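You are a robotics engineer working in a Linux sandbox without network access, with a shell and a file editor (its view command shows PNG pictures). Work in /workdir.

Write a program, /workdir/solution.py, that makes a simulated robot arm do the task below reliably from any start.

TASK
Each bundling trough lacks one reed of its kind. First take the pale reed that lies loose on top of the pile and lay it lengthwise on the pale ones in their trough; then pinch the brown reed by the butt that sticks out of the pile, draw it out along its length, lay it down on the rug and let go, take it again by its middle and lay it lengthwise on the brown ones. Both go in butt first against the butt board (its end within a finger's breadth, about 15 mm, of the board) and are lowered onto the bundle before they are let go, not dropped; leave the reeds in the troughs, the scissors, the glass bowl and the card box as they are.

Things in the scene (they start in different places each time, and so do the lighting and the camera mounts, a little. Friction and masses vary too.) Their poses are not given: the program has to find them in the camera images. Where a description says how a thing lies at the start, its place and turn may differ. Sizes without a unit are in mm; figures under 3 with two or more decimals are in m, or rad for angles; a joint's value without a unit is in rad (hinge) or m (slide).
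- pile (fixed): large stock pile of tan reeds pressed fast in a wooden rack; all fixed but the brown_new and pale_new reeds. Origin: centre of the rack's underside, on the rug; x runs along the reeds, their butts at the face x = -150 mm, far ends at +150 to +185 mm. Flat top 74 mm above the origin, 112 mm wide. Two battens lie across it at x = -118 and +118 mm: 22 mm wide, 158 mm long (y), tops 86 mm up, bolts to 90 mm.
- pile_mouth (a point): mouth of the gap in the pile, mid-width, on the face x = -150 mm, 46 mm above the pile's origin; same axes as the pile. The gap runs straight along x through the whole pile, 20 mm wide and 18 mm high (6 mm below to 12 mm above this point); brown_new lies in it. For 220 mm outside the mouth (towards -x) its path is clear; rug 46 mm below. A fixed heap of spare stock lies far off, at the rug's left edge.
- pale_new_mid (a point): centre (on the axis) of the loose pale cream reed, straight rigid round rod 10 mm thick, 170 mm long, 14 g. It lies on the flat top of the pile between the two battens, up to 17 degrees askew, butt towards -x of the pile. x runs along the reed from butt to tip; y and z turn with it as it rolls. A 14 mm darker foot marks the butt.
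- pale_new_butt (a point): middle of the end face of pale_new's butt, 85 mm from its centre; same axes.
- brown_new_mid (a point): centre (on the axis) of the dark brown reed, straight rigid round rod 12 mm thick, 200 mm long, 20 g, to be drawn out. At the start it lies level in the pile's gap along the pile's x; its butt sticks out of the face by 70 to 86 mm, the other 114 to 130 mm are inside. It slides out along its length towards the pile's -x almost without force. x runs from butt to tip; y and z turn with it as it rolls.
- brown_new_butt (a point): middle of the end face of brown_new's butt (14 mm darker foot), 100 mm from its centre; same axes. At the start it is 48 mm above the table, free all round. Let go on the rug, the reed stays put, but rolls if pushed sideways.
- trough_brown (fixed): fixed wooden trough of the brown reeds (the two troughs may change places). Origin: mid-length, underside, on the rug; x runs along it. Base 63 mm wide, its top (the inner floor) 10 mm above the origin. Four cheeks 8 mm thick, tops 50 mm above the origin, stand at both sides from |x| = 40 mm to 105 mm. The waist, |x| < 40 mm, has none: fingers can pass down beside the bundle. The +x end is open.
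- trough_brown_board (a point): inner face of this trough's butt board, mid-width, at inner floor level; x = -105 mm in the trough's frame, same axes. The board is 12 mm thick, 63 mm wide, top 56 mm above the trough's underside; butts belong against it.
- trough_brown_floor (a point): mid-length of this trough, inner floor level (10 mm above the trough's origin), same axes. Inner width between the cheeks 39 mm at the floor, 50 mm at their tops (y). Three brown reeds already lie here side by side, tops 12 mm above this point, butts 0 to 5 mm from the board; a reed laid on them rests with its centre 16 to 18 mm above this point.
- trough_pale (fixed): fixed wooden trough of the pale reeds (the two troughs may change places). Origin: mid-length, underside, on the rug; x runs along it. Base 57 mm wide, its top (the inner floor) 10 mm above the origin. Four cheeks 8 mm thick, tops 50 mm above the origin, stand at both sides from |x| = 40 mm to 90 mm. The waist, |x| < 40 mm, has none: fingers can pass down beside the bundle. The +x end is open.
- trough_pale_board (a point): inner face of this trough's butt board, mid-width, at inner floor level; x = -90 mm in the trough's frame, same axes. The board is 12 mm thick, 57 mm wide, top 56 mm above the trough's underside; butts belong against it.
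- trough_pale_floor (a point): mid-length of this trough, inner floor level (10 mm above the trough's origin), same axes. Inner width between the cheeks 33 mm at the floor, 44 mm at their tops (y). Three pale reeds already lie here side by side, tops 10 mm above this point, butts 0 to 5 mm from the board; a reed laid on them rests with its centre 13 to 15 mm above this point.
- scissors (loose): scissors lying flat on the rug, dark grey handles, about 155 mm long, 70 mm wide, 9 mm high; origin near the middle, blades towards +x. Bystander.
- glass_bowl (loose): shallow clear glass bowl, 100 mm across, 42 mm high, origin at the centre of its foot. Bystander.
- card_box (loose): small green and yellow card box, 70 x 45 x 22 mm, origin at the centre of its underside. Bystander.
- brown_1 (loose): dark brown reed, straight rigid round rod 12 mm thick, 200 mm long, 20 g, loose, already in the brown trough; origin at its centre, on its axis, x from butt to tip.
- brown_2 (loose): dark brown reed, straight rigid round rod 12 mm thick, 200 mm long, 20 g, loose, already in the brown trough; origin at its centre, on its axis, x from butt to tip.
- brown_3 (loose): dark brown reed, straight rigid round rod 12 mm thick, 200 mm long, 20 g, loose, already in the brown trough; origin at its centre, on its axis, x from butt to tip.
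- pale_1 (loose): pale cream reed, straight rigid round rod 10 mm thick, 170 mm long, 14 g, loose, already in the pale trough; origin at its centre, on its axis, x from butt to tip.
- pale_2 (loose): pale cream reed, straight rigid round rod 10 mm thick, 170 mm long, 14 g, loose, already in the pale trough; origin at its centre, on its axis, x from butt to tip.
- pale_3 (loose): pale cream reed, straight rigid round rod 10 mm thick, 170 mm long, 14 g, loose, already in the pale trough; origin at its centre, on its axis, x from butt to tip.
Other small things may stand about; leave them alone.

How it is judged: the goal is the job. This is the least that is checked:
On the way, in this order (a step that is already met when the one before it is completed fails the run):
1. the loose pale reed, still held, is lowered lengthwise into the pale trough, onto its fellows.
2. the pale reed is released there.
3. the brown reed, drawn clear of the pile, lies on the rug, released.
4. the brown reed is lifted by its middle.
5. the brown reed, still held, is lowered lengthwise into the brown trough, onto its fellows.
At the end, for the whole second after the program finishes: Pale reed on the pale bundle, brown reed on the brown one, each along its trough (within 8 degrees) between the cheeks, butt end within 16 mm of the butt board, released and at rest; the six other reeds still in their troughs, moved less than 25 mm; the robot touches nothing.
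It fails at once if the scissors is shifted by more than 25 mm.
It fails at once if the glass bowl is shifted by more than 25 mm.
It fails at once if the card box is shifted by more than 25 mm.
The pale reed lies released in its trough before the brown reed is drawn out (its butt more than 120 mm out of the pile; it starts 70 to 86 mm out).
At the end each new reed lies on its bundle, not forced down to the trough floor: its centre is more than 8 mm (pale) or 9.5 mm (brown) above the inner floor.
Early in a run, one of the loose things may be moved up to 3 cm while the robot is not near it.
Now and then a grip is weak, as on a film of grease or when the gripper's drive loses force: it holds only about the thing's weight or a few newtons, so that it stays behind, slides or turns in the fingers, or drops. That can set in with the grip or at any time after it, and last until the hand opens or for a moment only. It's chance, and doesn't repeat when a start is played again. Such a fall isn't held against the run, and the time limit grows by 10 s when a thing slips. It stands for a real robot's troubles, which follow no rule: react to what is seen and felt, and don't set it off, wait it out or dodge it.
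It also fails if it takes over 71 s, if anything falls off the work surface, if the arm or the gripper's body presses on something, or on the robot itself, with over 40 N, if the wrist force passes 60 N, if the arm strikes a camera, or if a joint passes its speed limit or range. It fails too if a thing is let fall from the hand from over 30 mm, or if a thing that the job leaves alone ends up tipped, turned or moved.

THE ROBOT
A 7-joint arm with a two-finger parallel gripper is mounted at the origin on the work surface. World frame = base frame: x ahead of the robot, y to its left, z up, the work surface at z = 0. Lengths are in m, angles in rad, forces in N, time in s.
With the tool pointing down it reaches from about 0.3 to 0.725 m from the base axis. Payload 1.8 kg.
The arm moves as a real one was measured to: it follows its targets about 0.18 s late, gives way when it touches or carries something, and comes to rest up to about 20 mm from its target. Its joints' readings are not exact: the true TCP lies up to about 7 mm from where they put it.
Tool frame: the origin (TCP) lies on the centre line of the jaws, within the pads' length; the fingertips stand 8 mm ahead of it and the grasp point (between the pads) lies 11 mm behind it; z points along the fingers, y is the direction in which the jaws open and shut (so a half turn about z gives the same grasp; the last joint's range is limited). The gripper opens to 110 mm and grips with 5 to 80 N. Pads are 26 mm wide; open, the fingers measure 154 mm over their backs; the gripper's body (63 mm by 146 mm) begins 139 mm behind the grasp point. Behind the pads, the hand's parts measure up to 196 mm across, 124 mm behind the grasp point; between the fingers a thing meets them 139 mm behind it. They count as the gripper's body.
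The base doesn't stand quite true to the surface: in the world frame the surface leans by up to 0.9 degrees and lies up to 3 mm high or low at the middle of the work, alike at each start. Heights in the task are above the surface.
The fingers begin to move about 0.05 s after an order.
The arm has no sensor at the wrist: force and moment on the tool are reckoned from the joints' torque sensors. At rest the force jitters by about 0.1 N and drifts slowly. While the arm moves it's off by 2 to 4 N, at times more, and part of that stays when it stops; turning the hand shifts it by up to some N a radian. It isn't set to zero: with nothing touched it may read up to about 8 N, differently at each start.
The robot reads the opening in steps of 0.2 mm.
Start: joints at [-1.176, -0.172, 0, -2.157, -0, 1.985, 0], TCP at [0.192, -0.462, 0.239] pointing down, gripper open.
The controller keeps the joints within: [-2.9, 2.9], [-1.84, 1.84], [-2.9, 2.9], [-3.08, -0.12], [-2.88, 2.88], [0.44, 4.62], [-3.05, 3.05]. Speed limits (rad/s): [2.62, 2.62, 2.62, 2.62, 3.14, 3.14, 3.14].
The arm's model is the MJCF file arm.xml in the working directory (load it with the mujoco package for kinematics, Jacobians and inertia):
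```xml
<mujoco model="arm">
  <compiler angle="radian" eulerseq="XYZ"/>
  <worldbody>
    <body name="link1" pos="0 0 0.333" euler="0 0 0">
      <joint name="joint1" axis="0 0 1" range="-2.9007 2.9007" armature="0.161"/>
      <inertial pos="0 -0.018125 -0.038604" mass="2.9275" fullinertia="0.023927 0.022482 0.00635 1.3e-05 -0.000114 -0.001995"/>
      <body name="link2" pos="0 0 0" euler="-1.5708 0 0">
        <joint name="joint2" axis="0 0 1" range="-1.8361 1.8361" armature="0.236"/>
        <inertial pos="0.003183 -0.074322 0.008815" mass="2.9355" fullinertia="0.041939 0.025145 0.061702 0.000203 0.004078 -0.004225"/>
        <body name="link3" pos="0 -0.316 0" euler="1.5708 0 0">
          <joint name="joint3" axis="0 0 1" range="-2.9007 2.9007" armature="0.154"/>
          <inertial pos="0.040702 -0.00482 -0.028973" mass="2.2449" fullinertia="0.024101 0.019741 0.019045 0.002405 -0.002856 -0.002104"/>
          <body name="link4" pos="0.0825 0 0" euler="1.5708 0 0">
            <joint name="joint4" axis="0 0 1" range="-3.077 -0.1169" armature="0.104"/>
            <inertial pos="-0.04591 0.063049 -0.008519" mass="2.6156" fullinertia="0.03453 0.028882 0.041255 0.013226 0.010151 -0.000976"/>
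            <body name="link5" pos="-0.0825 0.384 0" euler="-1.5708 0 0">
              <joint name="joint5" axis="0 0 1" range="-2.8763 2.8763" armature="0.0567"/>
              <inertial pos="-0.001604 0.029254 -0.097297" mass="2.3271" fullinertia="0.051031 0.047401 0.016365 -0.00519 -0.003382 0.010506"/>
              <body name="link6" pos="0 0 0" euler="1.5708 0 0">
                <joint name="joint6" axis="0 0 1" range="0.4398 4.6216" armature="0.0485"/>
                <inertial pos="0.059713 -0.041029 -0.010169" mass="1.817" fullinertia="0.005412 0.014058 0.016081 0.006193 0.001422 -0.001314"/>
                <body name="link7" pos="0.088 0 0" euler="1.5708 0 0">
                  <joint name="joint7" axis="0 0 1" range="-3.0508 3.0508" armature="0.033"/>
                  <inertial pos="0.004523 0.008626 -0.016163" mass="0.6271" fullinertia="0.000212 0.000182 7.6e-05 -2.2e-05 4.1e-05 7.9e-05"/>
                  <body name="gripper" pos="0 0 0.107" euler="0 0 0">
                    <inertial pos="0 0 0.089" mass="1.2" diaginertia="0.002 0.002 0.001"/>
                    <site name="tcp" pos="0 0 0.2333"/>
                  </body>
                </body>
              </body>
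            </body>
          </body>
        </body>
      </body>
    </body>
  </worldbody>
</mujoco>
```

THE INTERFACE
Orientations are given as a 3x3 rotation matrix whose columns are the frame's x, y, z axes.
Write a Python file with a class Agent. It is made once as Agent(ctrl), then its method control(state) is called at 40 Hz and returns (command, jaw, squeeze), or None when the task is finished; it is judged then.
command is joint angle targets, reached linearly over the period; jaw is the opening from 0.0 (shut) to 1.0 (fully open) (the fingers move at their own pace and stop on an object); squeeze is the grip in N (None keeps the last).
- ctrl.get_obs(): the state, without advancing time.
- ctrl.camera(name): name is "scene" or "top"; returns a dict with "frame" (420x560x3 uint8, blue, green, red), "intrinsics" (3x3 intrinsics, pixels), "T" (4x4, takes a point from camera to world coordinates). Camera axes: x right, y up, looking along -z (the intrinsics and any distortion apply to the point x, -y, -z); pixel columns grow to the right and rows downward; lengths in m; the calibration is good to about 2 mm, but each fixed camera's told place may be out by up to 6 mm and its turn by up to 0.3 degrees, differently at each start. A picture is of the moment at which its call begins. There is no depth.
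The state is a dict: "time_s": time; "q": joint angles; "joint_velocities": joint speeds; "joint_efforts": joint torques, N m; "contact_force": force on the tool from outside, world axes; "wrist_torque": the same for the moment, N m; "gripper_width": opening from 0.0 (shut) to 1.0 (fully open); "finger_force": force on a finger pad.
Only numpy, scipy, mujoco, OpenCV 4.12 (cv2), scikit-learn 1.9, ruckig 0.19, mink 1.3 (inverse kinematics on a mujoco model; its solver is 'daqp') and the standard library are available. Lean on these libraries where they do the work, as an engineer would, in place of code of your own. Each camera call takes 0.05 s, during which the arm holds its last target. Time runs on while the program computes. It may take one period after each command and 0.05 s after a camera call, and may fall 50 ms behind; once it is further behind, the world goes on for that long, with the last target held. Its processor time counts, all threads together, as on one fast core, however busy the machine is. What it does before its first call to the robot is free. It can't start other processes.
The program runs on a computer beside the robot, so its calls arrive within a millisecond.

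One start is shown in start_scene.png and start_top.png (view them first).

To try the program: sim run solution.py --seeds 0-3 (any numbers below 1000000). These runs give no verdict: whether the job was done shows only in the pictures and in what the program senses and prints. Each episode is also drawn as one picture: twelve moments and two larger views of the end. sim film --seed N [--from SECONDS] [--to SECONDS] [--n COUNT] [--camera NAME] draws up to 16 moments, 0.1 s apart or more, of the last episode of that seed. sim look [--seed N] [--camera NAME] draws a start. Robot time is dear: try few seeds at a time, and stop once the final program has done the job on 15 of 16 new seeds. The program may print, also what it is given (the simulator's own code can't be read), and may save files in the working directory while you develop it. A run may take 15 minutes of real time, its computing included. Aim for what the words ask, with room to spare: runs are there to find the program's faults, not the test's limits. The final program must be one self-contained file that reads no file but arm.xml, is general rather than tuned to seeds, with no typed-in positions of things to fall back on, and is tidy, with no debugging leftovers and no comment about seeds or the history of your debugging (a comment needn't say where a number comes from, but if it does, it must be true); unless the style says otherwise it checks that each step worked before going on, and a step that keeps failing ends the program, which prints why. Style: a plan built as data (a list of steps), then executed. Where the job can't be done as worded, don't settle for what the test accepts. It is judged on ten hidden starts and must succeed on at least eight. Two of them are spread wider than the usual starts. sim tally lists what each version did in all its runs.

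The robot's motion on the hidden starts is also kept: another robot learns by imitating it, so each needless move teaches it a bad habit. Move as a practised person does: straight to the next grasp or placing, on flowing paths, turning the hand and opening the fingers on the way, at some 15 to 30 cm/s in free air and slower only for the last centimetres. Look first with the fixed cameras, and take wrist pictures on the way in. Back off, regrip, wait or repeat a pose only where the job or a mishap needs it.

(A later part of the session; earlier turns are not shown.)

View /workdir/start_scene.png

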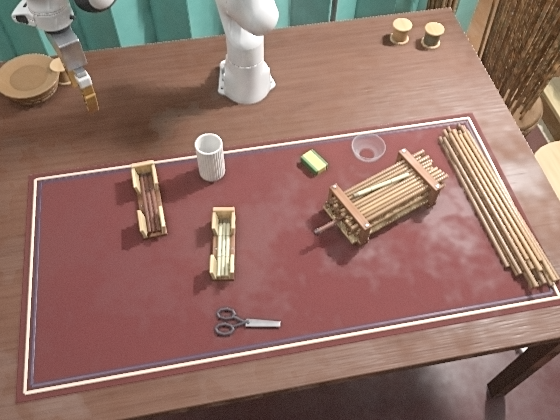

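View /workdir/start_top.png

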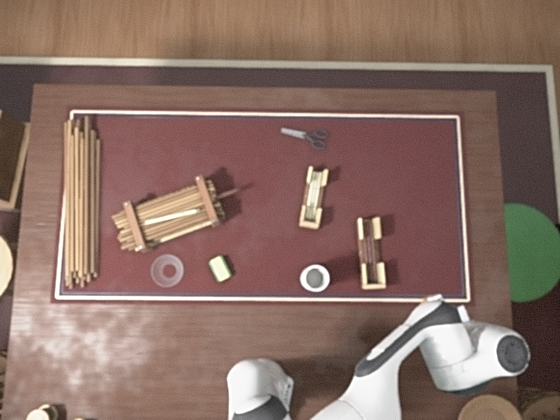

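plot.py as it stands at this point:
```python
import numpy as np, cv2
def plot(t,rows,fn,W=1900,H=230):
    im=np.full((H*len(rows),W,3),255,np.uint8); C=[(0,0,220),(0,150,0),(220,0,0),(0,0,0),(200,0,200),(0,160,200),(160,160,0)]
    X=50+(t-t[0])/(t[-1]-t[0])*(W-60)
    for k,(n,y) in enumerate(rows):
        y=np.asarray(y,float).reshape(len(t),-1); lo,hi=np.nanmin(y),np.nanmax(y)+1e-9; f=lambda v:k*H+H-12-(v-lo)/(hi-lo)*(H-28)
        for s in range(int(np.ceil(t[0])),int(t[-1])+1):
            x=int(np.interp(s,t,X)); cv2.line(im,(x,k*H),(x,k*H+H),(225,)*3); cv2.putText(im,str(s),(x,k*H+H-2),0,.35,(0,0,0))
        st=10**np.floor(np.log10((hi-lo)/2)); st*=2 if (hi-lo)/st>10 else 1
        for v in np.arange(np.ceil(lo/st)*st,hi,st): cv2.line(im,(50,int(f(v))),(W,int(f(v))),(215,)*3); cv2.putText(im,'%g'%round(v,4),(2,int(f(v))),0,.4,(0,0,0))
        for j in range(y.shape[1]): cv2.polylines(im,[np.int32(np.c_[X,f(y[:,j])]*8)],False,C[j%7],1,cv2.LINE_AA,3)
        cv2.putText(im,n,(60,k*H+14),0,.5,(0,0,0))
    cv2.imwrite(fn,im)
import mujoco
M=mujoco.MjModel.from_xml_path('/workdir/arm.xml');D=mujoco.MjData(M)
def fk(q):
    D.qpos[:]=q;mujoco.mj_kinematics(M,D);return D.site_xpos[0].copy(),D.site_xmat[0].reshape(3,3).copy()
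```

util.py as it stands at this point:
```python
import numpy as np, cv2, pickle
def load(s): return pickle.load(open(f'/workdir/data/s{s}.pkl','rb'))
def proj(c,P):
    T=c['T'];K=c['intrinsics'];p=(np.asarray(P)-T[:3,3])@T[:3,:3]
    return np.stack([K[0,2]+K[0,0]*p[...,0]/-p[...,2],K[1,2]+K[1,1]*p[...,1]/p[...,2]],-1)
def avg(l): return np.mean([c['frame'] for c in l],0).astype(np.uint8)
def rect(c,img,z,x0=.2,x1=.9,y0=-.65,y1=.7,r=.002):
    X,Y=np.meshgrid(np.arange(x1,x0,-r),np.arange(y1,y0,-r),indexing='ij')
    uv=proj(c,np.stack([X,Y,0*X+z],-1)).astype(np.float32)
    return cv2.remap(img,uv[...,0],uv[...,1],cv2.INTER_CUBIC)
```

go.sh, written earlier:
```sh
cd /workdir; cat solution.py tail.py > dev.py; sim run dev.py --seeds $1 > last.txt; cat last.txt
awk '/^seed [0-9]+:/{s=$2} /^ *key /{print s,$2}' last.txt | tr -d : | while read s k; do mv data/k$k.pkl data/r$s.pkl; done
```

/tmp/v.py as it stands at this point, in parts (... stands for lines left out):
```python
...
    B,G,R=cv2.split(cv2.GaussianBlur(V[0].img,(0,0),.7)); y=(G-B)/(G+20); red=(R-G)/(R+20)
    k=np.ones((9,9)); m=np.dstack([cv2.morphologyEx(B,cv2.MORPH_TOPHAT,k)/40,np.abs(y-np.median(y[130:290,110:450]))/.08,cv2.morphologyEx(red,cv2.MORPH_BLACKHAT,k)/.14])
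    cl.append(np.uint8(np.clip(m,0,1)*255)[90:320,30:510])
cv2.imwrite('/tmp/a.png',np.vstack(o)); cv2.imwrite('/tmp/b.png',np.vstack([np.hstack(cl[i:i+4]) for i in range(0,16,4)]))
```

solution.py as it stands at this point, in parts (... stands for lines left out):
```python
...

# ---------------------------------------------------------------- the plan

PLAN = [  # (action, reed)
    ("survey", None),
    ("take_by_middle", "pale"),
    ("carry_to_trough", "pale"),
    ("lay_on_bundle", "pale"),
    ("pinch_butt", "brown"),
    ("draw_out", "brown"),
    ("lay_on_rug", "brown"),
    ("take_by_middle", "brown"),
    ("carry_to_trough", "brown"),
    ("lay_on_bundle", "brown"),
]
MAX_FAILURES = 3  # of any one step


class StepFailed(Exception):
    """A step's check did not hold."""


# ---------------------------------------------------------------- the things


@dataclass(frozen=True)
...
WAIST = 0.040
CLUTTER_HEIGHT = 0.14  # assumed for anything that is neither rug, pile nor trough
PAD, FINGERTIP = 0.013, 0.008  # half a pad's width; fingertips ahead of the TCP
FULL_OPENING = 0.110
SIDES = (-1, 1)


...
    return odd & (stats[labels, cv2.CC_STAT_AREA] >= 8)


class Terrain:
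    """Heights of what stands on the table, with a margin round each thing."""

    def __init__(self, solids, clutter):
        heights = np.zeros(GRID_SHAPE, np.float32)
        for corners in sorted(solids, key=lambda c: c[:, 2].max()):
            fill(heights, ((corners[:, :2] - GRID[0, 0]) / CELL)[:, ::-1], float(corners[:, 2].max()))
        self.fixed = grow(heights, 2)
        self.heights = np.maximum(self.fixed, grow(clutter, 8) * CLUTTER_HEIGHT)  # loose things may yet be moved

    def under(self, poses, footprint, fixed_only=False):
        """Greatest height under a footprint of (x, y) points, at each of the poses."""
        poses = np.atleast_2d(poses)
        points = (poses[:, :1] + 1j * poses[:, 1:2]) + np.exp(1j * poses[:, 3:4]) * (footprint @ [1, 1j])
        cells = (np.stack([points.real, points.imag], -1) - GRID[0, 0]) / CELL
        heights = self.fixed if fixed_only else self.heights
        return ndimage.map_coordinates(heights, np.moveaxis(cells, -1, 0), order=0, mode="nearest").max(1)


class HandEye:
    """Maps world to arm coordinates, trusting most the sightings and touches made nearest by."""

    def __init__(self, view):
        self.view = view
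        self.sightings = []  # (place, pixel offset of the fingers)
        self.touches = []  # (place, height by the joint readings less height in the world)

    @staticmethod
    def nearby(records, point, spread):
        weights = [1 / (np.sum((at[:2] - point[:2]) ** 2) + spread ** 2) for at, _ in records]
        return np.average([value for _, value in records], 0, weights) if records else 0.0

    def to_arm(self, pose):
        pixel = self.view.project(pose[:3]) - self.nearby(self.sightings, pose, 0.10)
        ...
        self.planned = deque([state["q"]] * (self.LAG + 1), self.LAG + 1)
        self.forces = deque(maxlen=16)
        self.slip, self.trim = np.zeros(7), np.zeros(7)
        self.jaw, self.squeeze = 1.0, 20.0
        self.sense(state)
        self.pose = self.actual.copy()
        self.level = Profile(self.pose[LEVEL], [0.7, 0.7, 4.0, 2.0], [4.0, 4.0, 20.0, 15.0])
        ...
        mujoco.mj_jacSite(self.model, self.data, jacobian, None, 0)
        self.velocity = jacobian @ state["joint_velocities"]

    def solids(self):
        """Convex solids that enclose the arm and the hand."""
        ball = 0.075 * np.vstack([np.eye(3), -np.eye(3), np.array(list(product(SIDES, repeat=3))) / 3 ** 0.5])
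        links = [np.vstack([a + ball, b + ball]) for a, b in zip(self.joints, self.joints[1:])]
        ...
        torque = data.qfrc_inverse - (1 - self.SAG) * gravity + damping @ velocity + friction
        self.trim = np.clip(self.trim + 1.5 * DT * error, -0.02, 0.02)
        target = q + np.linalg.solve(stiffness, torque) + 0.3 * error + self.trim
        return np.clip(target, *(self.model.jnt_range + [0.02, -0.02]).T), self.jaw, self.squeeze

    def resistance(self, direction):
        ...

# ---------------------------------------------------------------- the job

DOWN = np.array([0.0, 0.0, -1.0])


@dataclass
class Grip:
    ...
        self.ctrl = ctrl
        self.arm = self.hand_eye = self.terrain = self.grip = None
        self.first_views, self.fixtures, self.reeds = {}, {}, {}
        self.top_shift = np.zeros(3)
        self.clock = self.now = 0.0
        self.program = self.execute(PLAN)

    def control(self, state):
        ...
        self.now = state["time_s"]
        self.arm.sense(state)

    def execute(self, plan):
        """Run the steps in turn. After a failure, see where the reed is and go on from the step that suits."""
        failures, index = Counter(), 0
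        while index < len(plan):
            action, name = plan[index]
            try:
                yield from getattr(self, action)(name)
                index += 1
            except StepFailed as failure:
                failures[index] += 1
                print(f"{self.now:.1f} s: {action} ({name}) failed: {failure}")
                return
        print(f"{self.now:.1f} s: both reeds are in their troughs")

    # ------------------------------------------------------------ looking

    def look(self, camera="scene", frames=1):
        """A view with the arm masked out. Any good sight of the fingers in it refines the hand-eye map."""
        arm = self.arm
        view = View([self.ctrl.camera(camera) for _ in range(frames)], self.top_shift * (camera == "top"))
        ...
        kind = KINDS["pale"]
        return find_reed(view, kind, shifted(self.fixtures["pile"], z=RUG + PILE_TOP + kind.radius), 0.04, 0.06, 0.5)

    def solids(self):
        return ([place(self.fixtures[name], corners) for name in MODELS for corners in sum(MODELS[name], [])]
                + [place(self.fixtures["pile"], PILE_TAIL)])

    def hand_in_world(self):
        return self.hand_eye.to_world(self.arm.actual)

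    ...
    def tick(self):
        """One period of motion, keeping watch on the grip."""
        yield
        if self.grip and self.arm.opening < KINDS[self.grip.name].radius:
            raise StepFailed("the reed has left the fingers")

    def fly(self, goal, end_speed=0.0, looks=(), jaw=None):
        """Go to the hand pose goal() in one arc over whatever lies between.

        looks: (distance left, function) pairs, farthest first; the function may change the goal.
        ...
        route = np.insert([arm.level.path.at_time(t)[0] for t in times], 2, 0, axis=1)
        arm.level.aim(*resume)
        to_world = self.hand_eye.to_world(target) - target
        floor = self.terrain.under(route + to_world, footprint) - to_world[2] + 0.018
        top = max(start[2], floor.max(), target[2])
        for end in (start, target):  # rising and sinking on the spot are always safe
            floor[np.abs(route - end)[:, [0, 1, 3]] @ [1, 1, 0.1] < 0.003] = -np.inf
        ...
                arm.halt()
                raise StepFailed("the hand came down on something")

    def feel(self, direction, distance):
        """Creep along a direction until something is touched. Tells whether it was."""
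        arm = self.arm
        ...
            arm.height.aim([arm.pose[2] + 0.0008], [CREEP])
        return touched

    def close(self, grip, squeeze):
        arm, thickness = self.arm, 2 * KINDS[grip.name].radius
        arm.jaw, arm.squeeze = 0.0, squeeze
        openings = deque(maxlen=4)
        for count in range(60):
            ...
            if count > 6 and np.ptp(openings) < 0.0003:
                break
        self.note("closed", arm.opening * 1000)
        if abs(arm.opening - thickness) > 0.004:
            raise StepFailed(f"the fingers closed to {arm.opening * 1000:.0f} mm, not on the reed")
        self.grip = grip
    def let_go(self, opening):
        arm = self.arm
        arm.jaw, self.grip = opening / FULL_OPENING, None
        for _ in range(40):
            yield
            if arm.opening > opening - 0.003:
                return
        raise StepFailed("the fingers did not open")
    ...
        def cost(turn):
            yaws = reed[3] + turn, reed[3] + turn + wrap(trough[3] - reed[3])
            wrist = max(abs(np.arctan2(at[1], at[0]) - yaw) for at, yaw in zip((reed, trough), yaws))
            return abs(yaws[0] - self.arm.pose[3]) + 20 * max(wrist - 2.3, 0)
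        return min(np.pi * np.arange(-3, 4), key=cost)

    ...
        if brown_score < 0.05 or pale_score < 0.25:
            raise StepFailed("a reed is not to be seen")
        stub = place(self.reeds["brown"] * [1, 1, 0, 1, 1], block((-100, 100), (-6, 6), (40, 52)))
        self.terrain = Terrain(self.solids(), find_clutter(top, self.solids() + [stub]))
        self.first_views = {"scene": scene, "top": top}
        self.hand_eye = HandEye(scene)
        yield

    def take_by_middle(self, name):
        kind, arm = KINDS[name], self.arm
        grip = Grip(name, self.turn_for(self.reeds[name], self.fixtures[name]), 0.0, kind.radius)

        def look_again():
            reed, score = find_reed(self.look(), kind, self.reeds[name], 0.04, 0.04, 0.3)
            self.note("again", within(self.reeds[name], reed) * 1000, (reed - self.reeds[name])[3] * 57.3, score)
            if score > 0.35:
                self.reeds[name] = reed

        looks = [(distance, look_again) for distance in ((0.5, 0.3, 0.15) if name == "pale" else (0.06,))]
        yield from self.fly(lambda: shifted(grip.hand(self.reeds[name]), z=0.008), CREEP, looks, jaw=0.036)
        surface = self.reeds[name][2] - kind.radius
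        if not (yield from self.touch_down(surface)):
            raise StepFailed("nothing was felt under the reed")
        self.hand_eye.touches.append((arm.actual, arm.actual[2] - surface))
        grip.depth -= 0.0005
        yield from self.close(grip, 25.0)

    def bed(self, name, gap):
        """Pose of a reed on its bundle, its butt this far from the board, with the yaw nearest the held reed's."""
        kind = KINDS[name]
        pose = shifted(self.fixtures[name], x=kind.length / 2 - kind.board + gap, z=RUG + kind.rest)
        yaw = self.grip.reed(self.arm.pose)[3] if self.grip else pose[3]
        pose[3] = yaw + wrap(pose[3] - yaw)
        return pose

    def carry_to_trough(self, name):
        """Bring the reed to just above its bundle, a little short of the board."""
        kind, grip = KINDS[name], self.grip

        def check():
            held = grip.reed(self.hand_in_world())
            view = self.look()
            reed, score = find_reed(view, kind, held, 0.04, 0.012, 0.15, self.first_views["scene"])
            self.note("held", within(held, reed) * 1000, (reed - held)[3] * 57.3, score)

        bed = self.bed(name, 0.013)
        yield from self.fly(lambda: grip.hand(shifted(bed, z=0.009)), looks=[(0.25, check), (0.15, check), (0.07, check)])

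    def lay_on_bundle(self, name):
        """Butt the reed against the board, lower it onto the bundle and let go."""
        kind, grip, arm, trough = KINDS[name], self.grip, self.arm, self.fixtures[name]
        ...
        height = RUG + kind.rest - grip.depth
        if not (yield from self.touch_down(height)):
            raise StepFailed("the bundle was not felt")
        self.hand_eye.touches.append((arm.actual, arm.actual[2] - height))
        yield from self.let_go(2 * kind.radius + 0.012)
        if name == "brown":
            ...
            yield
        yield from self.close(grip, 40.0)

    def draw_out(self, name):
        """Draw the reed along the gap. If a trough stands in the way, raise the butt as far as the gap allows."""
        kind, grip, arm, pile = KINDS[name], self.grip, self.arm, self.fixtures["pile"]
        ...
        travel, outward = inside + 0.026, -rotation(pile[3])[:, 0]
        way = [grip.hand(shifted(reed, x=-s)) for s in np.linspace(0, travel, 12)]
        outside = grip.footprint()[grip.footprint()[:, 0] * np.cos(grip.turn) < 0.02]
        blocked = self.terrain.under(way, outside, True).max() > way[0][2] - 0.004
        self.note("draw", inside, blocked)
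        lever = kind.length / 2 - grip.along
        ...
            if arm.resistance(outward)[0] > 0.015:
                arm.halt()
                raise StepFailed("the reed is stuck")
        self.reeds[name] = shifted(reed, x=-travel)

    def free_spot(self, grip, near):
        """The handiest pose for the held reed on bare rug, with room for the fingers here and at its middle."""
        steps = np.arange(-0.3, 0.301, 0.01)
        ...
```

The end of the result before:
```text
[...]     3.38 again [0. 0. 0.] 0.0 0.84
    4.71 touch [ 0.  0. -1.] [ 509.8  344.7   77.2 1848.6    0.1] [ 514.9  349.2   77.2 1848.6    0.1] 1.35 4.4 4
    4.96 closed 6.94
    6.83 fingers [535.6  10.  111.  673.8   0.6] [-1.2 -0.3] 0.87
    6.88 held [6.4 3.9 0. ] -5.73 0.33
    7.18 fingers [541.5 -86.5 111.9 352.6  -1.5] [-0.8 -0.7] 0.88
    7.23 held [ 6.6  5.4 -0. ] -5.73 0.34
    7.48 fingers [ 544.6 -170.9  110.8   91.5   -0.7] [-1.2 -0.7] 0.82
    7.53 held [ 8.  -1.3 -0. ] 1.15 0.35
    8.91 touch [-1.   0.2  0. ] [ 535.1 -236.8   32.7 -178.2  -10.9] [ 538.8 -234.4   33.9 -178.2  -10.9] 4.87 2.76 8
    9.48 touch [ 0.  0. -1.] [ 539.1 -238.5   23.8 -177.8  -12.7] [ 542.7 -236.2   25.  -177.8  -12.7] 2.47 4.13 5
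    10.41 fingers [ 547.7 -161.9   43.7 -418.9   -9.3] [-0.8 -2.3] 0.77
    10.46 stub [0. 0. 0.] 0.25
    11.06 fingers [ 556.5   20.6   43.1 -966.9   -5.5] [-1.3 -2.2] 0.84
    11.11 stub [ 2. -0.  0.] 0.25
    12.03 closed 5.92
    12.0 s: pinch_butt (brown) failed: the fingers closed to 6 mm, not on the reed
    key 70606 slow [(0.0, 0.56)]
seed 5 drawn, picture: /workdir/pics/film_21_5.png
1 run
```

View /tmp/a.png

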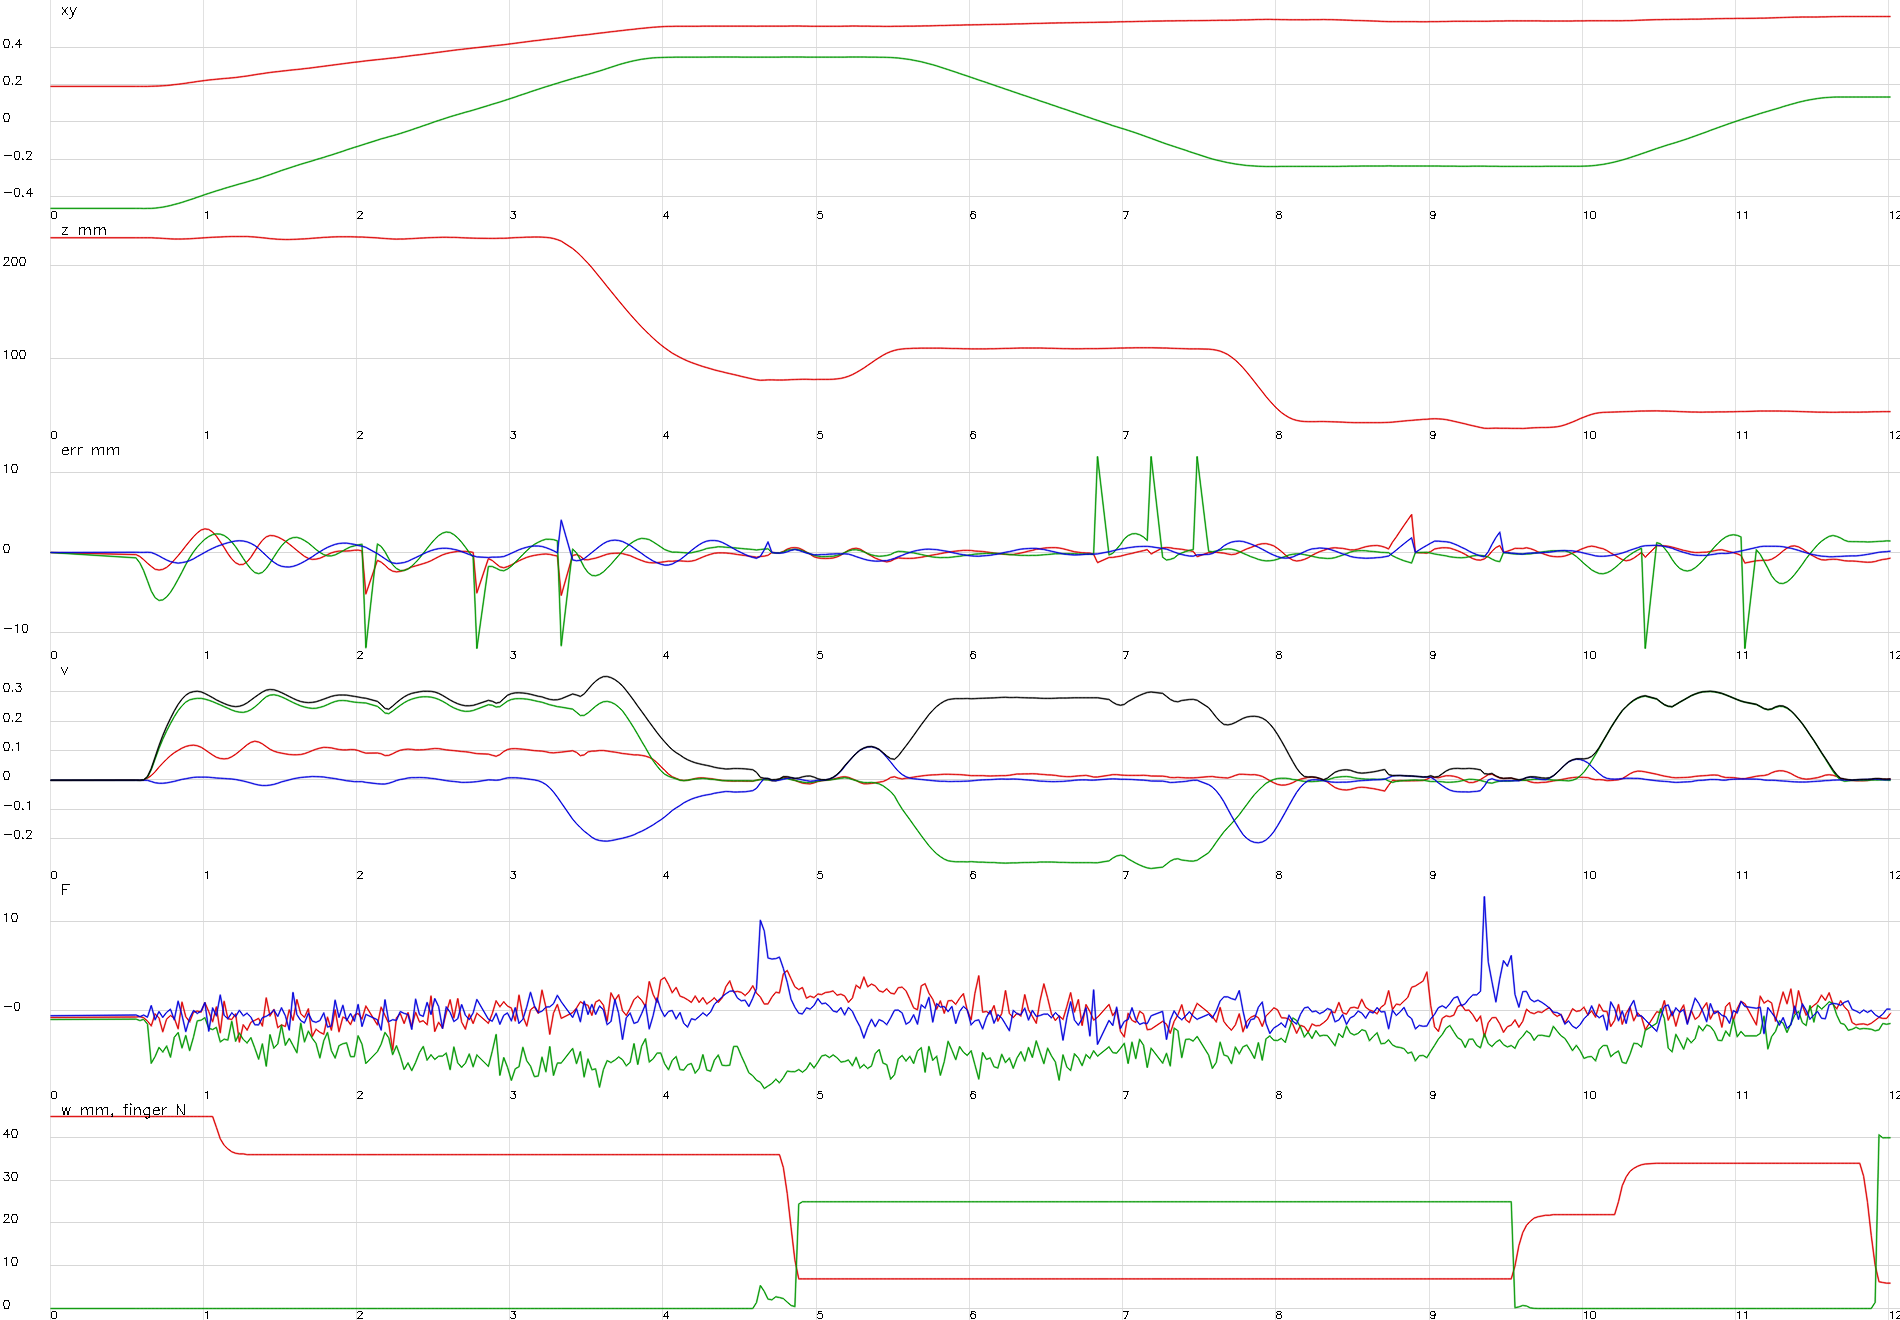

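```bash
cd /workdir; cat > pics.py <<'E'
import sys
from plot import *;from util import *
o=[]
for fn in sys.argv[1:]:
  for t,n,cam,q,w in pickle.load(open(fn,'rb'))['pics'][4:]:
    x,R=fk(q);u=proj(cam,x);im=cv2.resize(cv2.getRectSubPix(cam['frame'],(130,115),(u[0],u[1]-5)),None,fx=3,fy=3,interpolation=cv2.INTER_CUBIC)
    cv2.putText(im,'%s %.1f'%(fn[5:-4],t),(5,20),0,.6,(0,255,0),2); o.append(im)
o+=[o[0]*0]*(-len(o)%5)
cv2.imwrite('/tmp/b.png',np.vstack([np.hstack(o[i:i+5]) for i in range(0,len(o),5)]))
E
python pics.py data/r5.pkl
```

View /tmp/b.png

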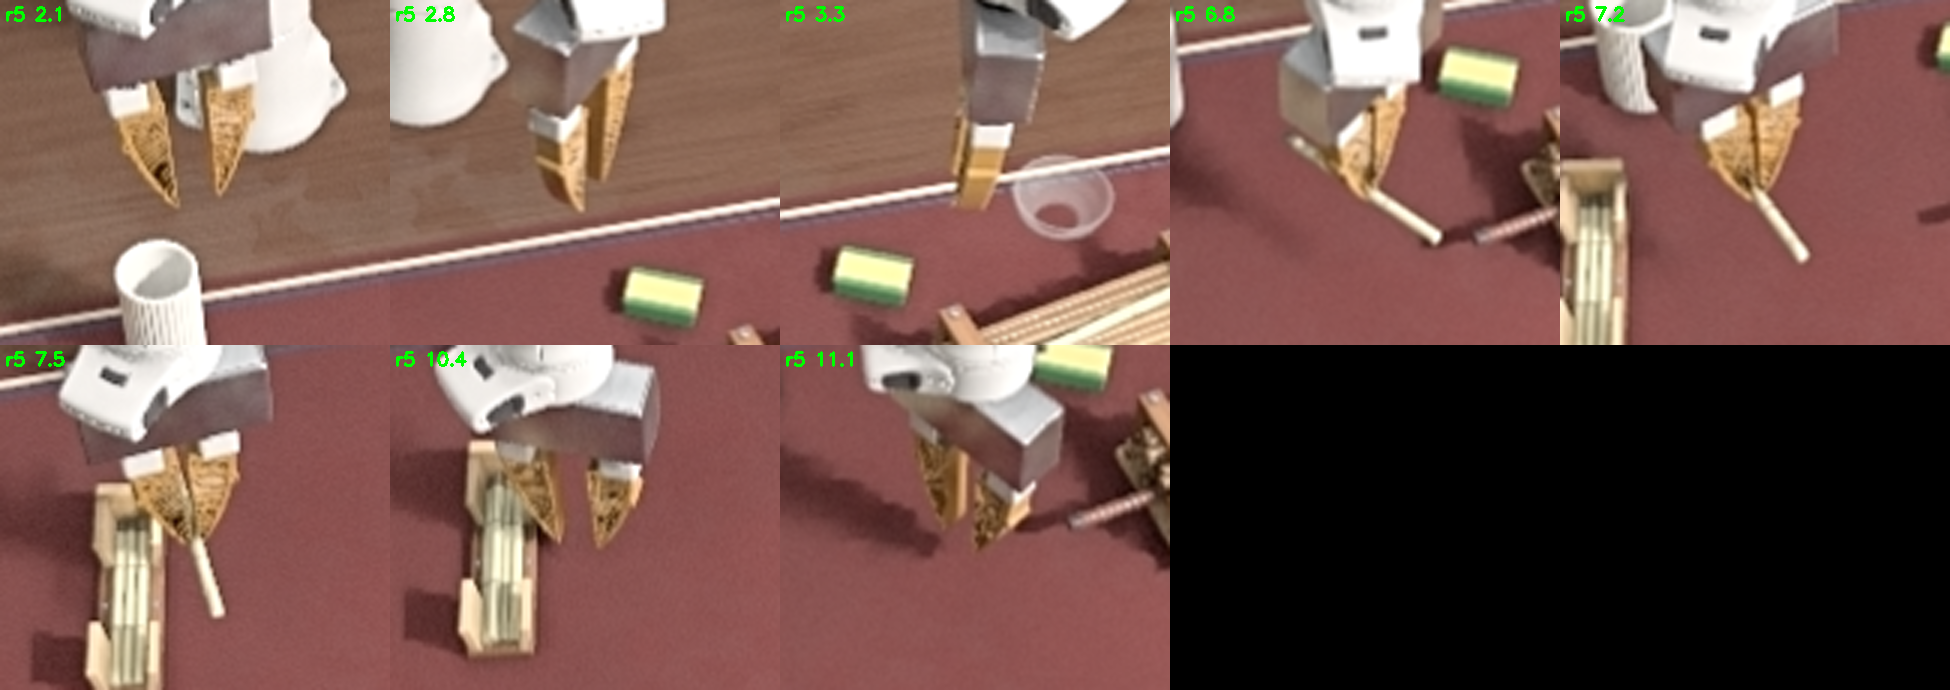

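```bash
cd /workdir; python - <<'E'
s=open('solution.py').read()
def rep(a,b,n=1):
    global s
    assert s.count(a)>=1,a
    s=s.replace(a,b)
def between(a,b,new):
    global s
    i=s.index(a); j=s.index(b,i) if b else len(s); s=s[:i]+new+s[j:]

between('PLAN = [','class StepFailed','''PLAN = [  # (action, reed)
    ("survey", None),
    ("take_by_middle", "pale"),
    ("carry_to_trough", "pale"),
    ("lay_on_bundle", "pale"),
    ("pinch_butt", "brown"),
    ("draw_out", "brown"),
    ("lay_on_rug", "brown"),
    ("take_by_middle", "brown"),
    ("carry_to_trough", "brown"),
    ("lay_on_bundle", "brown"),
    ("withdraw", "brown"),
]
MAX_FAILURES = 3  # of any one step


def plan_from(action, name):
    return PLAN[PLAN.index((action, name)):]


''')
rep("FULL_OPENING = 0.110\n","FULL_OPENING, SQUEEZE = 0.110, 20.0\n")
rep("self.jaw, self.squeeze = 1.0, 20.0","self.jaw = 1.0")
rep("self.jaw, self.squeeze\n","self.jaw, SQUEEZE\n")
between('class Terrain','class HandEye','''class Terrain:
    """Height maps of what stands on the table."""

    def __init__(self, fixtures, clutter):
        self.exact = self.draw(corners for blocks in fixtures for corners in blocks)
        self.fixed = grow(self.draw(np.vstack(blocks) for blocks in fixtures), 2)  # solid outlines, with a margin
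        self.all = np.maximum(self.fixed, grow(clutter, 8) * CLUTTER_HEIGHT)  # loose things may yet be moved

    @staticmethod
    def draw(solids):
        heights = np.zeros(GRID_SHAPE, np.float32)
        for corners in sorted(solids, key=lambda c: c[:, 2].max()):
            fill(heights, ((corners[:, :2] - GRID[0, 0]) / CELL)[:, ::-1], float(corners[:, 2].max()))
        return heights

    @staticmethod
    def under(heights, poses, footprint):
        """Heights under a footprint of (x, y) points: one row for each of the poses."""
        poses = np.atleast_2d(poses)
        points = (poses[:, :1] + 1j * poses[:, 1:2]) + np.exp(1j * poses[:, 3:4]) * (footprint @ [1, 1j])
        cells = (np.stack([points.real, points.imag], -1) - GRID[0, 0]) / CELL
        return ndimage.map_coordinates(heights, np.moveaxis(cells, -1, 0), order=0, mode="nearest")

    def settle(self, kind, pose):
        """The pose with the height and pitch in which a reed would come to rest there."""
        xs = np.linspace(-0.47, 0.47, 41) * kind.length
        support = np.maximum(self.under(self.exact, pose, np.c_[xs, 0 * xs])[0], RUG)
        z, slope = min(((support + slope * xs).max() + 1e-4 * abs(slope), slope) for slope in np.linspace(-0.7, 0.7, 71))
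        return np.r_[pose[:2], z + kind.radius, pose[3], np.arctan(slope)]


''')
between('    def execute(self, plan):','    # ------------------------------------------------------------ looking','''    def execute(self, plan):
        """Run the steps in turn. After a failure, see where the reed is and go on with a plan that suits."""
        plan, failures = deque(plan), Counter()
        while plan:
            action, name = step = plan.popleft()
            try:
                plan = deque((yield from getattr(self, action)(name)) or plan)
            except StepFailed as failure:
                name = failure.name or name
                print(f"{self.now:.1f} s: {action} ({name}) failed: {failure}")
                failures[step] += 1
                if failures[step] >= MAX_FAILURES:
                    print(f"giving up: {action} has failed {MAX_FAILURES} times")
                    return
                plan.appendleft(("recover", name) if name else step)
        print(f"{self.now:.1f} s: both reeds are in their troughs")

''')
rep('''    """A step's check did not hold."""
''','''    """A step's check did not hold. It concerns the step's own reed unless another is named."""

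    def __init__(self, reason, name=None):
        super().__init__(reason)
        self.name = name
''')
between('    def solids(self):\n        return ([place','    def hand_in_world','''    def blocks(self, name):
        """A fixture's blocks, in the world."""
        return [place(self.fixtures[name], corners) for corners in sum(MODELS[name], [PILE_TAIL] * (name == "pile"))]

    def hide_troughs(self, view):
        view.hide([np.vstack(self.blocks(name)) for name in KINDS], 1)
        return view

''')
rep("self.terrain.under(route + to_world, footprint) - to_world[2] + 0.018\n","self.terrain.under(self.terrain.all, route + to_world, footprint).max(1)\n        floor = np.maximum(floor, least) - to_world[2] + 0.018\n")
rep("looks=(), jaw=None):","looks=(), jaw=None, least=0.0):")
rep("in one arc over whatever lies between.","in one arc over whatever lies between, taken to be at least `least` high.")
rep("arm.opening < KINDS[self.grip.name].radius:\n            raise","arm.opening < 0.003:\n            self.reeds[self.grip.name], self.grip = self.grip.reed(self.hand_in_world()), None\n            raise")
rep("def close(self, grip, squeeze):","def close(self, grip):")
rep("arm.jaw, arm.squeeze = 0.0, squeeze","arm.jaw = 0.0")
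rep("if abs(arm.opening - thickness) > 0.004:","if not thickness - 0.006 < arm.opening < thickness + 0.003:  # the pads give by about 3 mm")
rep("return abs(yaws[0] - self.arm.pose[3]) + 20 * max(wrist - 2.3, 0)","return abs(yaws[0] - self.arm.pose[3]) + wrist + 20 * max(wrist - WRIST_RANGE, 0)")
rep("DOWN = np.array([0.0, 0.0, -1.0])\n","DOWN = np.array([0.0, 0.0, -1.0])\nWRIST_RANGE = 2.7\n")
rep("self.terrain = Terrain(self.solids(), find_clutter(top, self.solids() + [stub]))","fixtures = [self.blocks(name) for name in MODELS]\n        self.terrain = Terrain(fixtures, find_clutter(top, sum(fixtures, [stub])))")
rep("        self.top_shift = np.zeros(3)\n","        self.top_shift = np.zeros(3)\n        self.drawn = self.rested = False  # the brown reed has been out of the pile; has lain on the rug\n")
between('    def take_by_middle','    def bed(','''    def take_by_middle(self, name):
        kind, arm = KINDS[name], self.arm
        grip = Grip(name, self.turn_for(self.reeds[name], self.fixtures[name]), 0.0, kind.radius)
        on_pile = self.reeds[name][2] > PILE_TOP
        on_rug = self.reeds[name][2] < RUG + 2 * kind.radius
        flat = on_pile or on_rug or self.over_trough(name, self.reeds[name])
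        scores = []

        def look_again():
            view = self.look()
            reed, score = (self.find_on_pile(view) if on_pile else
                           find_reed(view, kind, self.reeds[name], 0.03, 0.025, 0.15, self.first_views["scene"]))
            self.note("again", within(self.reeds[name], reed) * 1000, (reed - self.reeds[name])[3] * 57.3, score)
            if score > (0.5 if on_pile else 0.15):
                self.reeds[name] = reed
            elif on_rug and score < 0:
                raise StepFailed("the reed is not where it was left")

        looks = [(distance, look_again) for distance in ((0.5, 0.25, 0.12) if on_pile else (0.06,) * on_rug)]
        cramped = not on_pile and self.terrain.under(self.terrain.fixed, self.reeds[name], HAND_FOOTPRINT).any()
        yield from self.fly(lambda: shifted(grip.hand(self.reeds[name]), z=0.008), CREEP, looks,
                            jaw=0.026 if cramped else 0.038, least=self.reeds[name][2])
        surface = self.reeds[name][2] - kind.radius
        if (yield from self.touch_down(surface, 0.012 if flat else 0.005)):
            if on_pile or on_rug:
                self.learn_height(surface)
        elif flat:
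            raise StepFailed("nothing was felt under the reed")
        yield from self.close(grip)
        if not flat or (name == "brown" and not self.rested):
            return [("lay_on_rug", name)] + plan_from("take_by_middle", name)

    def over_trough(self, name, reed):
        """Whether a reed is lengthwise between the cheeks of its trough."""
        x, y, _ = within(self.fixtures[name], reed)
        return abs(x) < 0.04 and abs(y) < 0.02 and abs(wrap(reed[3] - self.fixtures[name][3])) < 0.2

''')
rep("    def close(self, grip):",'''    def learn_height(self, surface):
        """The fingertips rest on a surface of known height: refine the hand-eye map."""
        error = self.arm.actual[2] - surface
        if abs(error) > 0.014:
            raise StepFailed(f"the touch came {error * 1000:.0f} mm off the height expected")
        self.hand_eye.touches.append((self.arm.actual, error))

    def close(self, grip):''')
between('        def check():','    def lay_on_bundle','''        def check_hold():
            held = grip.reed(self.hand_in_world())
            view = self.hide_troughs(self.look())
            reed, score = find_reed(view, kind, held, 0.012, 0.008, 0.05, self.first_views["scene"])
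            self.note("held", within(held, reed) * 1000, (reed - held)[3] * 57.3, score)
            if score < -0.1:
                raise StepFailed("the reed has turned or slid in the fingers")

        bed = self.bed(name, 0.012)
        distance = np.linalg.norm(bed[:2] - self.hand_in_world()[:2])
        looks = [(0.6 * distance, check_hold)] + [(0.1, check_hold)] * int(distance > 0.3)
        yield from self.fly(lambda: grip.hand(shifted(bed, z=0.009)), looks=looks)

''')
between('        self.hand_eye.touches.append((arm.actual, arm.actual[2] - height))','    def draw_out','''        self.learn_height(height)
        self.reeds[name] = grip.reed(self.hand_in_world())
        yield from self.let_go(2 * kind.radius + 0.012)

    def check_laid(self, name, view):
        pass

    def withdraw(self, name):
        """Lift the hand off, and see that the reed has stayed in its trough."""
        yield from self.rise(0.15)
        self.check_laid(name, self.look())

    def pinch_butt(self, name):
        kind, pile = KINDS[name], self.fixtures["pile"]
        grip = Grip(name, self.turn_for(self.reeds[name], self.fixtures[name]), 0.026 - kind.length / 2, 0.007)

        def look_again():
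            view = self.look()
            self.check_laid("pale", view)
            reed, score = self.find_stub(view, pile)
            self.note("stub", within(self.reeds[name], reed) * 1000, score)
            if score > 0.2:
                self.reeds[name] = reed

        distance = np.linalg.norm(grip.hand(self.reeds[name])[:2] - self.hand_in_world()[:2])
        yield from self.fly(lambda: grip.hand(self.reeds[name]), looks=[(max(distance - 0.14, 0.03), look_again)],
                            jaw=0.034, least=self.reeds[name][2] + kind.radius)
        yield from self.close(grip)

''')
rep("blocked = self.terrain.under(way, outside, True).max() > way[0][2] - 0.004","blocked = self.terrain.under(self.terrain.fixed, way[2:], outside).any()")
rep("        self.reeds[name] = shifted(reed, x=-travel)\n","        self.drawn = True\n")
between('    def free_spot',None,'''    def free_spot(self, grip):
        """The handiest pose for the held reed on bare rug, with room for the fingers here and at its middle."""
        arm, trough = self.arm, self.fixtures[grip.name]
        hand = self.hand_eye.to_world(np.insert(arm.level.input.target_position, 2, arm.pose[2])) * [1, 1, 1, 1, 0]
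        steps = np.arange(-25, 26) / 100
        x, y, turn = (a.ravel() for a in np.meshgrid(steps, steps, np.radians(np.arange(-105, 106, 15))))
        hands = np.c_[place(hand, np.c_[x, y, 0 * x]), hand[3] + turn, 0 * x]
        cost = (np.hypot(x, y) + 0.06 * np.abs(turn) + 0.3 * np.hypot(*(hands[:, :2] - trough[:2]).T)
                + 0.04 * np.abs(wrap(hands[:, 3] - grip.turn - trough[3])))
        reach, wrist = np.hypot(*hands[:, :2].T), np.arctan2(hands[:, 1], hands[:, 0]) - hands[:, 3]
        usable = (reach > 0.38) & (reach < 0.70) & (np.abs(wrist) < WRIST_RANGE)
        footprint = np.vstack([grip.footprint(), HAND_FOOTPRINT * [1, 1.3] - [grip.along * np.cos(grip.turn), 0]])
        for batch in np.array_split(hands[usable][np.argsort(cost[usable])], 100):
            free = batch[~self.terrain.under(self.terrain.all, batch, footprint).any(1)]
            if len(free):
                return np.r_[grip.reed(free[0])[:2], RUG + KINDS[grip.name].radius, free[0, 3] - grip.turn, 0]
        raise StepFailed("there is no free place on the rug")

    def lay_on_rug(self, name):
        grip = self.grip
        spot = self.free_spot(grip)
        self.note("spot", within(grip.reed(self.hand_in_world()), spot) * 1000, (spot[3] + grip.turn - self.arm.actual[3]) * 57.3)
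        yield from self.fly(lambda: grip.hand(shifted(spot, z=0.008)), CREEP)
        if not (yield from self.touch_down(RUG)):
            raise StepFailed("the rug was not felt")
        self.learn_height(RUG)
        self.reeds[name] = spot
        self.rested = name == "brown"
        yield from self.let_go(0.030)

    # ------------------------------------------------------------ after a mishap

    def recover(self, name):
        """Find out where the reed is. Returns the plan to go on with."""
        kind, arm = KINDS[name], self.arm
        in_pile = name == "brown" and not self.drawn
        arm.head_for(arm.pose + np.r_[0.2 * np.array(arm.level.state[1][:2]), 0, 0, 0])
        if self.grip and not in_pile:
            return [("lay_on_rug", name)] + plan_from("take_by_middle", name)
        yield from self.let_go(max(arm.jaw * FULL_OPENING, 0.024))
        yield from self.rise(0.13)

        view = self.look()
        if name == "pale" or in_pile:
            reed, score = self.find_stub(view, self.fixtures["pile"]) if in_pile else self.find_on_pile(view)
            self.note("still there?", score)
            if score > (0.2 if in_pile else 0.5):
                self.reeds[name] = reed
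                return plan_from("pinch_butt" if in_pile else "take_by_middle", name)
        last = self.terrain.settle(kind, self.reeds[name])
        reed, score = find_reed(view, kind, last, 0.04, 0.04, 0.3, self.first_views["scene"])
        self.note("near?", score)
        if score < 0.5 or last[2] > RUG + 2 * kind.radius:
            yield from self.stand_aside()
            reed = self.search(name, last)
        self.reeds[name] = reed
        if in_pile and within(self.fixtures["pile"], reed)[0] > -PILE_FACE - kind.length / 2 + 0.01:
            return plan_from("pinch_butt", name)
        if name == "brown":
            self.drawn, self.rested = True, self.rested or reed[2] < RUG + 2 * kind.radius
        return plan_from("take_by_middle", name)

    def stand_aside(self):
        """Take the arm out of both cameras' view of the rug."""
        x, y, _, yaw, _ = self.arm.pose
        bearing = np.copysign(1.0, y)
        wrist = np.clip(np.arctan2(y, x) - yaw, -1.5, 1.5)
        yield from self.fly(lambda: np.array([0.42 * np.cos(bearing), 0.42 * np.sin(bearing), 0.22, bearing - wrist, 0]))
        for _ in range(Arm.LAG):
            yield

    def search(self, name, last):
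        """Pose of a reed that may have fallen anywhere near where it was last."""
        kind, pile = KINDS[name], self.fixtures["pile"]
        top, scene = self.look("top", 2), self.look("scene", 2)
        if name == "pale" or not self.drawn:
            reed, score = self.find_on_pile(scene) if name == "pale" else self.find_stub(scene, pile)
            if score > (0.5 if name == "pale" else 0.12):
                return reed
        rough = np.r_[last[:2], 0.03, last[3], 0]
        for view in (self.hide_troughs(top), self.hide_troughs(scene)):
            if name == "pale":
                break
            view.hide(self.blocks("pile"), 1)
        reed, score = find_reed(top, kind, rough, 0.3, 0.3, np.pi / 2, self.first_views["top"])
        self.note("search", reed * 1000, score)
        if score < 0.2:
            if self.over_trough(name, last):  # it cannot be told from its fellows
                return self.bed(name, np.clip(within(self.bed(name, 0.0), last)[0], 0.0, 0.02))
            raise StepFailed("the reed is nowhere to be seen")
        reed = self.terrain.settle(kind, reed)
        reed = self.terrain.settle(kind, np.r_[top.at_height(top.project(np.r_[reed[:2], rough[2]]), reed[2]), reed[3:]])
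        closer, score = find_reed(scene, kind, reed, 0.015, 0.012, 0.1, self.first_views["scene"])
        self.note("closer", closer * 1000, score)
        reed = closer if score > 0.2 else reed
        ends = np.linspace(-0.011, -0.003, 5) + kind.length / 2
        butt, tip = (sum(view.sample(view.image[..., 2], place(reed, np.outer(side * ends, [1, 0, 0]))[None]).mean()
                         for view in (top, scene)) for side in SIDES)
        self.note("ends", butt, tip)
        if butt > 1.12 * tip:  # the darker foot is at the other end
            reed = np.r_[reed[:3], reed[3] + np.pi, -reed[4]]
        return reed
''')
rep("    def feel(self, direction, distance):",'''    def rise(self, height):
        """Lift the hand straight up, to this height at least."""
        arm = self.arm
        arm.height.aim([max(height, arm.pose[2])], [CLIMB])
        while arm.height.remaining or arm.level.remaining or abs(arm.trail[0][2] - arm.pose[2]) > 0.002:
            yield

    def feel(self, direction, distance):''')
rep("        scores = []\n","")
rep("""        for view in (self.hide_troughs(top), self.hide_troughs(scene)):
            if name == "pale":
                break
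            view.hide(self.blocks("pile"), 1)
""","""        for view in (top, scene):
            self.hide_troughs(view).hide(self.blocks("pile") if name == "brown" else [], 1)
""")
rep("""        for _ in range(40):
            yield
            if arm.opening > opening - 0.003:""","""        for _ in range(40):
            yield
            if arm.opening > opening - 0.004:""")
open('solution.py','w').write(s)
E
sh go.sh 5,3 || true
```

```text
seed 5: ran (16.02 s, 0.32 s of it while the program computed)
  peaks (forces smoothed over 0.04 s; joint_speed as a share of its limit): {'wrist_N': 8.02, 'joint_speed': 0.34}
  printed:
    0.20 pile [ 525.   336.1    0.  1749.7    0. ] [  1.7  -3.7   0.  -13.1   0. ] 0.85 0.82
    0.20 pale [ 538.5 -236.9    0.  -172.5    0. ] [-0.1 -4.4  0.  10.1  0. ] 0.85 0.87
    0.20 brown [ 522.6 -423.2    0.   141.3    0. ] [ 0.1 -4.6  0.   4.4  0. ] 0.88 0.81
    0.20 reeds [-134.     1.5   48. ] 0.25 [0.25, 0.25, -0.02, -0.04] [10.7 13.1 81. ] 0.84
    2.04 fingers [ 328.6 -115.1  231.4  128.8    1.2] [-1.  -2.2] 0.82
    2.09 again [0. 0. 0.] 0.0 0.84
    2.94 fingers [417.8 116.7 230.7 971.5   1.5] [-0.7 -0.3] 0.77
    2.99 again [0. 0. 0.] 0.0 0.84
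    3.42 fingers [ 465.   239.4  222.9 1417.9    1.4] [-2.3 -1.3] 0.89
    3.47 again [0. 0. 0.] 0.0 0.84
    4.74 touch [ 0.  0. -1.] [ 510.1  345.9   77.1 1859.8   -0.4] [ 516.   350.3   77.1 1859.8   -0.4] 1.3 4.15 3
    5.02 closed 7.11
    6.54 fingers [ 531.7  108.8  111.5 1020.4   -0.5] [-0.7 -2.2] 0.75
    6.59 held [ 1.9 -3.1  0. ] -1.72 0.57
    7.44 fingers [ 545.8 -141.8  111.   196.1   -1.8] [-1.2 -0.3] 0.89
    7.49 held [12.2  2.3 -0. ] -3.44 0.34
    8.97 touch [-1.   0.2  0. ] [ 535.8 -236.    31.9 -178.1  -11.1] [ 539.6 -233.2   33.1 -178.1  -11.1] 4.93 3.32 7
    9.49 touch [ 0.  0. -1.] [ 539.6 -237.6   23.7 -177.7  -12.1] [ 543.4 -234.7   24.8 -177.7  -12.1] 1.66 2.58 4
    10.97 fingers [553.3 -90.3  77.8 572.8  -7.8] [-0.8 -0.5] 0.87
    11.02 stub [0. 0. 0.] 0.25
    12.44 closed 9.14
    12.44 draw 0.12 False
    13.57 spot [-17.1   0.6 -38.8] 0.05
    14.54 touch [ 0.  0. -1.] [ 588.6   -7.4   -0.  1757.1   -0.4] [ 593.2   -5.4    3.  1757.1   -0.4] 1.44 7.31 3
    Traceback (most recent call last):
      File "/workdir/dev.py", line 1113, in control
        try: r = _A.control(s, st)
                 ~~~~~~~~~~^^^^^^^
      File "/workdir/dev.py", line 633, in control
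        if next(self.program, "finished") == "finished":
           ~~~~^^^^^^^^^^^^^^^^^^^^^^^^^^
      File "/workdir/dev.py", line 649, in execute
        plan = deque((yield from getattr(self, action)(name)) or plan)
                      ^^^^^^^^^^^^^^^^^^^^^^^^^^^^^^^^^^^^^^
      File "/workdir/dev.py", line 886, in take_by_middle
        looks = [(distance, look_again) for distance in ((0.5, 0.25, 0.12) if on_pile else (0.06,) * on_rug)]
                                                                                           ~~~~~~~~^~~~~~~~
    TypeError: can't multiply sequence by non-int of type 'numpy.bool'
    
    key 70606 slow [(0.0, 0.83), (3.4, 0.08)]
seed 3: ran (16.64 s, 0.34 s of it while the program computed)
  peaks (forces smoothed over 0.04 s; joint_speed as a share of its limit): {'wrist_N': 8.17, 'joint_speed': 0.37}
  printed:
    0.20 pile [ 597.3  174.8    0.  1213.     0. ] [5.1 2.3 0.  0.  0. ] 0.85 0.91
    0.20 pale [ 545.5 -326.     0.   -78.9    0. ] [1.7 4.2 0.  2.8 0. ] 0.89 0.87
    0.20 brown [ 523.9 -121.1    0.   181.5    0. ] [2.  2.7 0.  0.6 0. ] 0.85 0.76
    0.20 reeds [-138.     1.5   48. ] 0.35 [0.35, 0.33, -0.03, -0.07] [  2.1 -10.5  81. ] 0.86
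    1.64 fingers [ 334.2 -244.6  229.5 -353.5    2.4] [ 1.  -0.3] 0.81
    1.69 again [0. 0. 0.] 0.0 0.85
    2.57 fingers [470.9 -28.8 230.8 434.8  -0.4] [-0.2  0.7] 0.79
    2.62 again [0. 0. 0.] 0.0 0.85
    3.04 fingers [540.1  81.7 212.9 840.3   1.1] [ 0.8 -0.2] 0.67
    3.09 again [0. 0. 0.] 0.0 0.8
    4.34 touch [ 0.  0. -1.] [ 607.9  174.8   76.9 1226.7   -0.9] [ 607.9  174.8   76.9 1226.7   -0.9] 2.43 6.15 2
    4.62 closed 7.11
    6.04 fingers [585.5 -31.5 111.2 690.2  -0.6] [0.5 2.2] 0.79
    6.09 held [ 6.  -1.6  0. ] -1.15 0.34
    6.77 fingers [ 566.7 -233.3  110.4  205.8   -1.4] [0.8 0.3] 0.84
    6.82 held [10.6  6.7 -0. ] -4.58 0.37
    8.27 touch [-1.   0.1  0. ] [ 542.  -325.9   31.3  -80.6   -8.6] [ 541.  -327.9   32.2  -80.6   -8.6] 4.08 4.04 6
    8.74 touch [ 0.  0. -1.] [ 545.2 -327.4   24.7  -80.7   -7.6] [ 544.2 -329.3   25.6  -80.7   -7.6] 1.8 4.77 4
    10.19 fingers [ 533.  -185.8   78.3  530.3   -2.3] [1.7 2.5] 0.66
    10.24 stub [0. 0. 0.] 0.35
    11.44 closed 9.14
    11.44 draw 0.11 True
    12.92 spot [ -95.9 -104.2  -69.2] -60.01
    15.17 touch [ 0.  0. -1.] [ 492.4 -213.9    0.1  166.    -0.6] [ 493.6 -216.     4.3  166.    -0.6] 1.33 6.39 2
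    Traceback (most recent call last):
      File "/workdir/dev.py", line 1113, in control
        try: r = _A.control(s, st)
                 ~~~~~~~~~~^^^^^^^
      File "/workdir/dev.py", line 633, in control
        if next(self.program, "finished") == "finished":
           ~~~~^^^^^^^^^^^^^^^^^^^^^^^^^^
      File "/workdir/dev.py", line 649, in execute
        plan = deque((yield from getattr(self, action)(name)) or plan)
                      ^^^^^^^^^^^^^^^^^^^^^^^^^^^^^^^^^^^^^^
      File "/workdir/dev.py", line 886, in take_by_middle
        looks = [(distance, look_again) for distance in ((0.5, 0.25, 0.12) if on_pile else (0.06,) * on_rug)]
                                                                                           ~~~~~~~~^~~~~~~~
    TypeError: can't multiply sequence by non-int of type 'numpy.bool'
    
    key 17023 slow [(0.0, 1.05), (1.6, 0.06)]
seed 3 drawn, picture: /workdir/pics/film_23_3.png
seed 5 drawn, picture: /workdir/pics/film_23_5.png
2 run
```

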